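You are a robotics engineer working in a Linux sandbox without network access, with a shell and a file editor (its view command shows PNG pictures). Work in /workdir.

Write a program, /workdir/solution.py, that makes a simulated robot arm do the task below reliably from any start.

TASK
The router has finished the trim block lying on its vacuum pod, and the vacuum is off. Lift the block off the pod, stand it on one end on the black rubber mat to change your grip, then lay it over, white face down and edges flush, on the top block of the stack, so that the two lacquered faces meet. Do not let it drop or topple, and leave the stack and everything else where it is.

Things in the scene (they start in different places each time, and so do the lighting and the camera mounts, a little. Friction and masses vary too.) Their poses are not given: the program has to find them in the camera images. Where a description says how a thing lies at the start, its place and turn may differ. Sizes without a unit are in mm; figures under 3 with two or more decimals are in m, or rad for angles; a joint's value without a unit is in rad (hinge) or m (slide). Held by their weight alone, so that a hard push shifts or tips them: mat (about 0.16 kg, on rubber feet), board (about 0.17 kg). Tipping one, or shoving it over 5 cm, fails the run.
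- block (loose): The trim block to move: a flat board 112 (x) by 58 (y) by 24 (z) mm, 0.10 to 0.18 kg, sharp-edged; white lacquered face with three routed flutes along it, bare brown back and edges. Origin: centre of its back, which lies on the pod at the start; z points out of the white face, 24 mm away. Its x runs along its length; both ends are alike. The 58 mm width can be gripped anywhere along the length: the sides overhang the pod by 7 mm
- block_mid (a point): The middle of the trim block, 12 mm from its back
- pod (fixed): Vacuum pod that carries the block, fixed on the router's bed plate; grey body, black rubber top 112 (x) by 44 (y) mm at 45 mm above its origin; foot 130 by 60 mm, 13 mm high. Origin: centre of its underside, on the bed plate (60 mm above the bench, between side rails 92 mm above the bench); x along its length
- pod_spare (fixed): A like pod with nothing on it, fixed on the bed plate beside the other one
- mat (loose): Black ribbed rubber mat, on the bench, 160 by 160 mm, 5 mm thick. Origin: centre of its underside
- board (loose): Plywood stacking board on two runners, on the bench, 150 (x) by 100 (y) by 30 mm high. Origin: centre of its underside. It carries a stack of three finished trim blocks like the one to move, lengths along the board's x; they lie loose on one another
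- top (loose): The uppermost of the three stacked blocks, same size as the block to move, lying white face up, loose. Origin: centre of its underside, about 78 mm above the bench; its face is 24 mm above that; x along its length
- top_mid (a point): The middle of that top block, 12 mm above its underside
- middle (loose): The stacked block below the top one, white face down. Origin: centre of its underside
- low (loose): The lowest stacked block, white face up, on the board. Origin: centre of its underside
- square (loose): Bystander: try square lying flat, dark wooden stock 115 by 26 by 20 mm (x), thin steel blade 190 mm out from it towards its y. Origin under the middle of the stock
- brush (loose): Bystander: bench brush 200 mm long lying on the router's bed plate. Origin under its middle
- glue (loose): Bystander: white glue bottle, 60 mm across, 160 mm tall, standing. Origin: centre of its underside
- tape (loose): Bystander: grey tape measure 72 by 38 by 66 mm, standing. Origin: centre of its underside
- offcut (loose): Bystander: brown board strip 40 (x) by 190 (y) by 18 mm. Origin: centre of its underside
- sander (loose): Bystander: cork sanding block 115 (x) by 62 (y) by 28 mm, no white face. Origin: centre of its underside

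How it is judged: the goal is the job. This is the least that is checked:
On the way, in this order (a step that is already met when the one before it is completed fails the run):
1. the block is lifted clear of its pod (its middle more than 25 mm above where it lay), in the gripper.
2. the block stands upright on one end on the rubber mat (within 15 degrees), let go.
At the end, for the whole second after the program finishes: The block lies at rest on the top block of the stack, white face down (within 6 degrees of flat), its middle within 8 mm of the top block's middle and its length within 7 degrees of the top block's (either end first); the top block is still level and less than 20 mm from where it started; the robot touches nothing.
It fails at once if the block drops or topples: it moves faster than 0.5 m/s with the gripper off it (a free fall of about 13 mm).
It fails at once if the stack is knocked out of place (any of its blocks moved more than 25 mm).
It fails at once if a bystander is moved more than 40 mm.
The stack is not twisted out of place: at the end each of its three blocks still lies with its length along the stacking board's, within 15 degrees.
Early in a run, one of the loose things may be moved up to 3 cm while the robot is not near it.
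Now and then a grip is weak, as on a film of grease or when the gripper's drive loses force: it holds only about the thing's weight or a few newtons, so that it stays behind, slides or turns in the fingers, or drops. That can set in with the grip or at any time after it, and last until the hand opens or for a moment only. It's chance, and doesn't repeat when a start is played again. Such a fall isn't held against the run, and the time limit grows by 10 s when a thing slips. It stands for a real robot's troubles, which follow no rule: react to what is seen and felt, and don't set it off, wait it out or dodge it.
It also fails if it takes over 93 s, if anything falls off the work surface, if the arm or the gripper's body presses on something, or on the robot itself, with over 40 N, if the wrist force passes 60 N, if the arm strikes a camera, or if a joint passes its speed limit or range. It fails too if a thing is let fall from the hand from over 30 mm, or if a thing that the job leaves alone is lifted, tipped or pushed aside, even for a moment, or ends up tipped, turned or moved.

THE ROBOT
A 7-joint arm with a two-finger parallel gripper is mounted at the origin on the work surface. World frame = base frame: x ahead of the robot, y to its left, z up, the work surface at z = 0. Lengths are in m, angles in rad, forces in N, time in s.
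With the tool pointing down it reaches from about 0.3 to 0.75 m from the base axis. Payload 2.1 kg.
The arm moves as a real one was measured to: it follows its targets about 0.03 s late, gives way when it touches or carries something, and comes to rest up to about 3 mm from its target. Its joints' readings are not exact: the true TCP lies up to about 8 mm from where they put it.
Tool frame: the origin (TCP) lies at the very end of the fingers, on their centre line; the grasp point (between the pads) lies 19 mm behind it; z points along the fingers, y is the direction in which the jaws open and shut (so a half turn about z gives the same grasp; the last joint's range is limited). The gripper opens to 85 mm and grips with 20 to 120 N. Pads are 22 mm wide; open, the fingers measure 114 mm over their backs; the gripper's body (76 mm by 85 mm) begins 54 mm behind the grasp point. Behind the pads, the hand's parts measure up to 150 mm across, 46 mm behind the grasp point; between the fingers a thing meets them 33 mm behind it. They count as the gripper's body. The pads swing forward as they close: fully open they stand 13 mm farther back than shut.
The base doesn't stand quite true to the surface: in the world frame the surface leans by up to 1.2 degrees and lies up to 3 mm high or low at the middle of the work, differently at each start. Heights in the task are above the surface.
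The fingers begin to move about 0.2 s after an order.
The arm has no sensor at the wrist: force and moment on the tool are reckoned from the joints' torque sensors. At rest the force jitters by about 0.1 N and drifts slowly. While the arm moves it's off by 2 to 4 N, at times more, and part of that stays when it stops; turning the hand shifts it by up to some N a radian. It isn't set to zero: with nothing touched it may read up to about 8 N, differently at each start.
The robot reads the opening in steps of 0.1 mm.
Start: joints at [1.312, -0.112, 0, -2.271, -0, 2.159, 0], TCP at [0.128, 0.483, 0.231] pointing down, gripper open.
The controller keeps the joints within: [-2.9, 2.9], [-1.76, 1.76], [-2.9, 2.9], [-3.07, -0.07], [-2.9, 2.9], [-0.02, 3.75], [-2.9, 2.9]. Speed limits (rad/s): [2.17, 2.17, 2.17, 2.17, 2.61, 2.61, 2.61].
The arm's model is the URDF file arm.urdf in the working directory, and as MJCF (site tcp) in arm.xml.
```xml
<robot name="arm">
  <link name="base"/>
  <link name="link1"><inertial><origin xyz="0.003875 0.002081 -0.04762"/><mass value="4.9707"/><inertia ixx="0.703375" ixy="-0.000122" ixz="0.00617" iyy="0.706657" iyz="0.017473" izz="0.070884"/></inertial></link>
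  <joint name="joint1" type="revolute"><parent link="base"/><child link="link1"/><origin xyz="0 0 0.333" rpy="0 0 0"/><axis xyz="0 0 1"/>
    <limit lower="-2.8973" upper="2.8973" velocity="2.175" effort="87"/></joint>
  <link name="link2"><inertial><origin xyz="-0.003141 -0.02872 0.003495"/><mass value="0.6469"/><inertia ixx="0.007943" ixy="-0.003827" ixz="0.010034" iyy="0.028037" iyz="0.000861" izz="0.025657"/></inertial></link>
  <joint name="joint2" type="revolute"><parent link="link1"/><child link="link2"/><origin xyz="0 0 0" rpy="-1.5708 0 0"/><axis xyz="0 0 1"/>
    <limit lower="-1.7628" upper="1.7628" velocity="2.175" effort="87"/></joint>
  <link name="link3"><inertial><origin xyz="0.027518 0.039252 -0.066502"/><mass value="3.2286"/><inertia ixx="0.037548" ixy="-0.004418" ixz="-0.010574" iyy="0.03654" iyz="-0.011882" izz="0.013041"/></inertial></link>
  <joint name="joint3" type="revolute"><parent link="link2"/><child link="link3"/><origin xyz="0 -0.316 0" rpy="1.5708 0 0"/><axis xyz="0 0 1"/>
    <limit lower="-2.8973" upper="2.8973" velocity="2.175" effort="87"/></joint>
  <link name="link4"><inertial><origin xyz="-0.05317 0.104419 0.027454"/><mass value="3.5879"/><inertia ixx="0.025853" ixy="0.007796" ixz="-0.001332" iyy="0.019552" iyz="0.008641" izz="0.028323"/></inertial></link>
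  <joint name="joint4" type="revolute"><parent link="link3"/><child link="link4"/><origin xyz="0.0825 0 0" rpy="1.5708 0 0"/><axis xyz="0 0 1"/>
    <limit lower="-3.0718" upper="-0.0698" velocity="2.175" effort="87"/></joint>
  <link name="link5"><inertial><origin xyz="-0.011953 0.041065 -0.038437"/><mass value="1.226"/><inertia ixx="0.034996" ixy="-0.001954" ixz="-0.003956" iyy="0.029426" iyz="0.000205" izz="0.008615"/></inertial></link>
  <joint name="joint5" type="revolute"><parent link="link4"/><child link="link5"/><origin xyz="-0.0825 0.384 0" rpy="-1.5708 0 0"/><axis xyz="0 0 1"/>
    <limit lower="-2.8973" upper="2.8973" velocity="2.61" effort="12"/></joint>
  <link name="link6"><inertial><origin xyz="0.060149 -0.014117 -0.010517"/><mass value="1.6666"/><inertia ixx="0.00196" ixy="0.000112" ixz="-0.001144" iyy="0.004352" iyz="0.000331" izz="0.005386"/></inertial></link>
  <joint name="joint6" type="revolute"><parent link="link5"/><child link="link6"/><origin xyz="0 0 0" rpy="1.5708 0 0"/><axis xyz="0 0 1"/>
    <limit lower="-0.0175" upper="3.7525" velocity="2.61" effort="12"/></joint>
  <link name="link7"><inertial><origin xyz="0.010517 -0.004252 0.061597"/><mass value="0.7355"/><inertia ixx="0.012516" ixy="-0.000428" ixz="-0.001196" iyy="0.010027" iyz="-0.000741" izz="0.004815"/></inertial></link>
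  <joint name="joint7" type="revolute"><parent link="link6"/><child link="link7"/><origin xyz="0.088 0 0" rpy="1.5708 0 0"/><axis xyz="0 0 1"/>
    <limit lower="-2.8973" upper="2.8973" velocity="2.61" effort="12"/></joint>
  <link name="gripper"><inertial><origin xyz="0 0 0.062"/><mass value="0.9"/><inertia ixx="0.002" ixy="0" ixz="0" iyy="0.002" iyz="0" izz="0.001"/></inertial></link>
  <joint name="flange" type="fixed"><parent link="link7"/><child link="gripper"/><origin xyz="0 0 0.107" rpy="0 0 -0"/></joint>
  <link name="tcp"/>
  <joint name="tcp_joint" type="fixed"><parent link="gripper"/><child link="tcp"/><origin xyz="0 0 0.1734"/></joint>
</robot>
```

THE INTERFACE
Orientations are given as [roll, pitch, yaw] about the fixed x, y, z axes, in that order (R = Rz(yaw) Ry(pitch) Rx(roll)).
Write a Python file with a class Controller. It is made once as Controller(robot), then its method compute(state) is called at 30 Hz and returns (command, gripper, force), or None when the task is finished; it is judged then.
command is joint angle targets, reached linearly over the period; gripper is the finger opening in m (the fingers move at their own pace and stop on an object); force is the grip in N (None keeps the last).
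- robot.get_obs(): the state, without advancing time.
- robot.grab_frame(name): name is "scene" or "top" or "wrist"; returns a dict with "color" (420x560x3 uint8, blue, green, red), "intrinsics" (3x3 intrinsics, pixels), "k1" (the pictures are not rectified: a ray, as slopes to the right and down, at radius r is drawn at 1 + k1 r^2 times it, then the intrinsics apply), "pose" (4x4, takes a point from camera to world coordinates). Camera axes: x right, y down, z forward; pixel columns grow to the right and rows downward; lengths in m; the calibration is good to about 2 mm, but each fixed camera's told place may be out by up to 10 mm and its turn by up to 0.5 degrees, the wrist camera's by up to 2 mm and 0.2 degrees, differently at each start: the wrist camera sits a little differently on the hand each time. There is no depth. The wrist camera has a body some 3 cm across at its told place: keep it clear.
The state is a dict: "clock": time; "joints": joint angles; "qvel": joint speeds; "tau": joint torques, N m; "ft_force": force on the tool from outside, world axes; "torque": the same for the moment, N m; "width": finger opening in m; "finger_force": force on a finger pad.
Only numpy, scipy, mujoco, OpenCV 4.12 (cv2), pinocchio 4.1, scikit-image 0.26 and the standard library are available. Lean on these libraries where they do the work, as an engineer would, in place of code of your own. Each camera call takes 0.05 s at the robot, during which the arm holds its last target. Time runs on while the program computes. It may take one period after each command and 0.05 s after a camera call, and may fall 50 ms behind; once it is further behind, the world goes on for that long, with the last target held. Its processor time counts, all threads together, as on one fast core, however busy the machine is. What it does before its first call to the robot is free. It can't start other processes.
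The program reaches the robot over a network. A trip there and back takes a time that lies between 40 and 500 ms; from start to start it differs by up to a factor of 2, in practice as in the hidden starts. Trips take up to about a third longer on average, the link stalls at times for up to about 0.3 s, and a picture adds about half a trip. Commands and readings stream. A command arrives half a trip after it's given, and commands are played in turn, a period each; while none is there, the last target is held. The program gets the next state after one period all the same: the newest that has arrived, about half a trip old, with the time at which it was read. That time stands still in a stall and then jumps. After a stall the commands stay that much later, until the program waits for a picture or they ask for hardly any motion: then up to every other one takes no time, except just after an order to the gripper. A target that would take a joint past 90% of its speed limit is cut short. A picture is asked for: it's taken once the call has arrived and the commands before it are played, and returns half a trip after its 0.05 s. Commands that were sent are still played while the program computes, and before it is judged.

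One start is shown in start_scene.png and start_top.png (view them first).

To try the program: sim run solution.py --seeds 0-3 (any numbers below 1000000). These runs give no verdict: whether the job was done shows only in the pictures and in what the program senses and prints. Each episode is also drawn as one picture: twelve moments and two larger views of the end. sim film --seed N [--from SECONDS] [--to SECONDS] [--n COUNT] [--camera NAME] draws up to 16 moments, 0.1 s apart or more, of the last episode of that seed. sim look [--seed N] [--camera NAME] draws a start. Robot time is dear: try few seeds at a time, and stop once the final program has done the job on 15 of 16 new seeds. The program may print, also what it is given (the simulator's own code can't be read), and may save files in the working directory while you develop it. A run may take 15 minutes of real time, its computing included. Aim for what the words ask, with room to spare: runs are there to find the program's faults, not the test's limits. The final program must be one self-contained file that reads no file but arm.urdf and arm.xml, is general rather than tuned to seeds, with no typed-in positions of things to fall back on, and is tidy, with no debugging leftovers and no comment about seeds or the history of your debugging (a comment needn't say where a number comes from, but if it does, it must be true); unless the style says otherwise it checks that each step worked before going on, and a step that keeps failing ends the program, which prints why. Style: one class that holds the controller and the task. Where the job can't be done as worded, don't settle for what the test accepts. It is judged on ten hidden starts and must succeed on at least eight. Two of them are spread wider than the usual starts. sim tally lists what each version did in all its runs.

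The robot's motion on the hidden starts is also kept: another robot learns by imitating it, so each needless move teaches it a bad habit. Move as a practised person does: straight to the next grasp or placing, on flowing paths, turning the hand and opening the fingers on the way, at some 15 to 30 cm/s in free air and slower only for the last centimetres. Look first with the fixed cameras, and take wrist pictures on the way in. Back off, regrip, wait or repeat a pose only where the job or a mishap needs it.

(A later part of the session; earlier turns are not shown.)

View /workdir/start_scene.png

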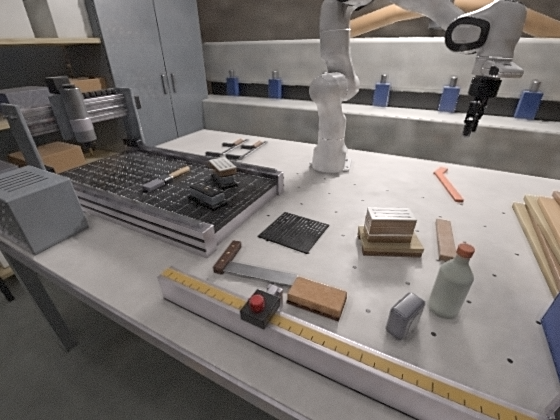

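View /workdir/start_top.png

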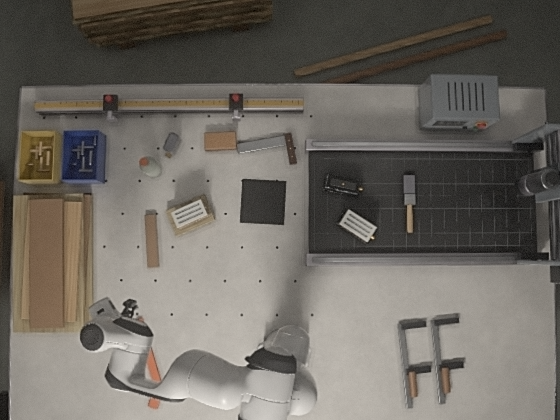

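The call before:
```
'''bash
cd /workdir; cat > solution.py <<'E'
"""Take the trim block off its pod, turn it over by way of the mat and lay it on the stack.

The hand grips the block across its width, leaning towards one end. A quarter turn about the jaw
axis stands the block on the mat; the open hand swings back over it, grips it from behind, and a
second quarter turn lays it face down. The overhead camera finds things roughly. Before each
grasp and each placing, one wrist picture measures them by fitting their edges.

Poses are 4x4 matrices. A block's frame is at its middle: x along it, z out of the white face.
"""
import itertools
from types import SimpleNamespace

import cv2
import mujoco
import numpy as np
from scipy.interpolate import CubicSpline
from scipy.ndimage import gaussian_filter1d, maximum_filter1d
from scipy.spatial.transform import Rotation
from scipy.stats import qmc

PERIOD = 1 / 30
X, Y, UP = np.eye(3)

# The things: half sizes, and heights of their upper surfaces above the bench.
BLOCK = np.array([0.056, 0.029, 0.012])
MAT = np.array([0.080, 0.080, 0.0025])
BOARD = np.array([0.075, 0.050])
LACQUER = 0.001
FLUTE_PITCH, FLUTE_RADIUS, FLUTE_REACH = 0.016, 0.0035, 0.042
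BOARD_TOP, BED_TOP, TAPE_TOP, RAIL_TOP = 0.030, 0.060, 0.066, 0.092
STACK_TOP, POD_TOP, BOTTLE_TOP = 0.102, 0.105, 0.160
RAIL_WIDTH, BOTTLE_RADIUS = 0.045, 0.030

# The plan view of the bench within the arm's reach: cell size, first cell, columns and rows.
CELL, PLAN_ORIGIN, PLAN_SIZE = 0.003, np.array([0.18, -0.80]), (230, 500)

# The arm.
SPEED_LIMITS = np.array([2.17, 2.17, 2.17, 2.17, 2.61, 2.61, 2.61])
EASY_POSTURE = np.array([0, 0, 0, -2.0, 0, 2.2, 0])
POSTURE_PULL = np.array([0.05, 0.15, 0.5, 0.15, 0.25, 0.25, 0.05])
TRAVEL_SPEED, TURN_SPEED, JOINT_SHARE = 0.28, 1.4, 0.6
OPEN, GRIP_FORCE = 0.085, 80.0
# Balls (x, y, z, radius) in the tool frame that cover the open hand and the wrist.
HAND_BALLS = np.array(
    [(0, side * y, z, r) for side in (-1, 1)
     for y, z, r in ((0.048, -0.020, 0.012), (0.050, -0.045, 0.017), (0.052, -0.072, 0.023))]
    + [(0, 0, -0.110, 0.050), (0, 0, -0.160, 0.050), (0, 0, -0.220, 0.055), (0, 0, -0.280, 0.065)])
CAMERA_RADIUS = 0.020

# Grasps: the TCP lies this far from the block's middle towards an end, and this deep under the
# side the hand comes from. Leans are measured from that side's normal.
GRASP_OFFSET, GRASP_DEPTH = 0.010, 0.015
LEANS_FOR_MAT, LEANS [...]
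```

View /workdir/m1.png

```text
6 0.41 0.17 [ 0.59 -0.28] [0.59 0.2 ] [ 0.51 -0.  ] [0.95 0.91 0.86 0.13] 5.6 [ 0.02  0.73 -0.2  -1.55 -0.72  1.84 -0.9 ] [-0.31  0.28  0.06 -2.32  1.01  2.3  -2.38] 0.048
7 0.42 0.19 [ 0.53 -0.34] [0.54 0.09] [0.47 0.29] [0.96 0.84 0.89 0.11] 5.6 [-0.1   0.7  -0.19 -1.58 -0.68  1.8  -0.85] [ 0.14  0.53  0.19 -1.92  0.58  2.01 -2.41] 0.052
8 0.39 0.19 [ 0.44 -0.23] [0.58 0.07] [0.5  0.27] [0.97 0.78 0.89 0.12] 5.7 [-0.03  0.37 -0.09 -2.1  -0.77  1.88 -0.63] [ 0.08  0.6   0.2  -1.79  0.52  1.95 -2.4 ] 0.032
9 0.42 0.19 [ 0.41 -0.24] [0.49 0.25] [0.54 0.06] [0.96 0.86 0.88 0.13] 6.3 [-0.09  0.26 -0.05 -2.27 -0.87  1.96 -0.62] [-0.07  0.24  0.03 -2.39  1.37  2.53 -2.31] 0.061
10 0.46 0.22 [ 0.51 -0.24] [0.55 0.34] [0.59 0.03] [0.95 0.8  0.85 0.14] 5.3 [-0.01  0.67 -0.15 -1.61 -0.56  1.64 -0.67] [-0.29  0.42  0.14 -2.12  0.97  2.34 -2.24] 0.031
11 0.44 0.16 [ 0.42 -0.23] [0.46 0.1 ] [0.43 0.33] [0.96 0.83 0.87 0.13] 5.8 [-0.08  0.5  -0.1  -1.88 -0.54  1.68 -0.55] [ 0.23  0.46  0.18 -2.03  0.65  2.08 -2.4 ] 0.071
12 0.42 0.19 [ 0.44 -0.26] [0.56 0.39] [ 0.49 -0.02] [0.94 0.89 0.8  0.13] 5.8 [-0.08  0.47 -0.11 -1.94 -0.66  1.79 -0.64] [-0.25  0.19 -0.01 -2.47  1.25  2.43 -2.38] 0.034
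13 0.40 0.19 [ 0.61 -0.32] [0.49 0.26] [ 0.54 -0.01] [0.96 0.83 0.88 0.11] 5.7 [-0.03  0.69 -0.21 -1.62 -0.84  2.02 -0.98] [-0.4   0.43  0.12 -2.08  0.75  2.14 -2.38] 0.048
14 0.46 0.21 [ 0.57 -0.21] [0.53 0.23] [0.59 0.05] [0.96 0.86 0.84 0.13] 6.1 [ 0.11  0.66 -0.17 -1.64 -0.69  1.79 -0.81] [-0.25  0.41  0.14 -2.13  1.    2.36 -2.24] 0.033
15 0.46 0.20 [ 0.44 -0.21] [0.59 0.38] [0.59 0.04] [0.95 0.83 0.83 0.12] 5.2 [-0.03  0.22 -0.03 -2.34 -1.02  2.06 -0.66] [-0.32  0.51  0.17 -1.95  0.76  2.17 -2.27] 0.048
16 0.46 0.17 [ 0.57 -0.23] [0.57 0.31] [ 0.49 -0.04] [0.95 0.85 0.88 0.11] 6.2 [ 0.08  0.61 -0.17 -1.73 -0.78  1.9  -0.84] [-0.42  0.33  0.07 -2.23  0.76  2.13 -2.48] 0.017
17 0.42 0.16 [ 0.43 -0.18] [0.44 0.2 ] [0.54 0.02] [0.95 0.81 0.91 0.14] 5.9 [ 0.02  0.47 -0.09 -1.92 -0.55  1.69 -0.53] [-0.34  0.49  0.14 -1.97  0.62  2.02 -2.43] 0.042
18 0.41 0.21 [ 0.59 -0.19] [0.59 0.29] [0.51 0.05] [0.97 0.85 0.89 0.1 ] 6.8 [ 0.04  1.04 -0.18 -0.95 -0.42  1.33 -0.74] [-0.28  0.5   0.14 -1.94  0.5   1.92 -2.54] 0.021
19 0.38 0.09 [ 0.63 -0.15] [0.53 0.34] [0.55 0.07] [0.97 0.82 0.79 0.11] 5.9 [-0.49  0.36  0.05 -2.16  1.46  2.43  0.87] [ 0.48  0.4  -0.11 -2.13 -0.87  2.23  2.33] 0.073
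20 0.34 0.16 [ 0.46 -0.26] [ 0.55 -0.  ] [0.65 0.34] [0.97 0.82 0.89 0.13] 6.1 [-0.06  0.38 -0.1  -2.09 -0.86  1.95 -0.7 ] [ 0.11  1.01  0.26 -1.11  0.47  1.88 -2.02] 0.084
21 0.37 0.17 [ 0.41 -0.3 ] [0.59 0.34] [0.49 0.03] [0.96 0.75 0.83 0.1 ] 6.4 [-0.16  0.4  -0.11 -2.06 -0.78  1.89 -0.67] [-0.3   0.46  0.12 -2.    0.49  1.93 -2.57] 0.02
22 0.42 0.17 [ 0.52 -0.23] [0.36 0.23] [0.57 0.1 ] [0.96 0.82 0.89 0.12] 5.5 [ 0.02  0.4  -0.11 -2.07 -0.95  2.03 -0.76] [-0.23  0.55  0.18 -1.89  0.65  2.07 -2.33] 0.066
23 0.40 0.17 [ 0.58 -0.26] [0.6 0. ] [0.42 0.35] [0.97 0.85 0.83 0.11] 5.7 [ 0.02  0.8  -0.19 -1.4  -0.61  1.68 -0.84] [ 0.27  0.46  0.19 -2.03  0.68  2.11 -2.38] 0.084
[ WARN:0@17.031] global loadsave.cpp:1063 imwrite_ Unsupported depth image for selected encoder is fallbacked to CV_8U.
```

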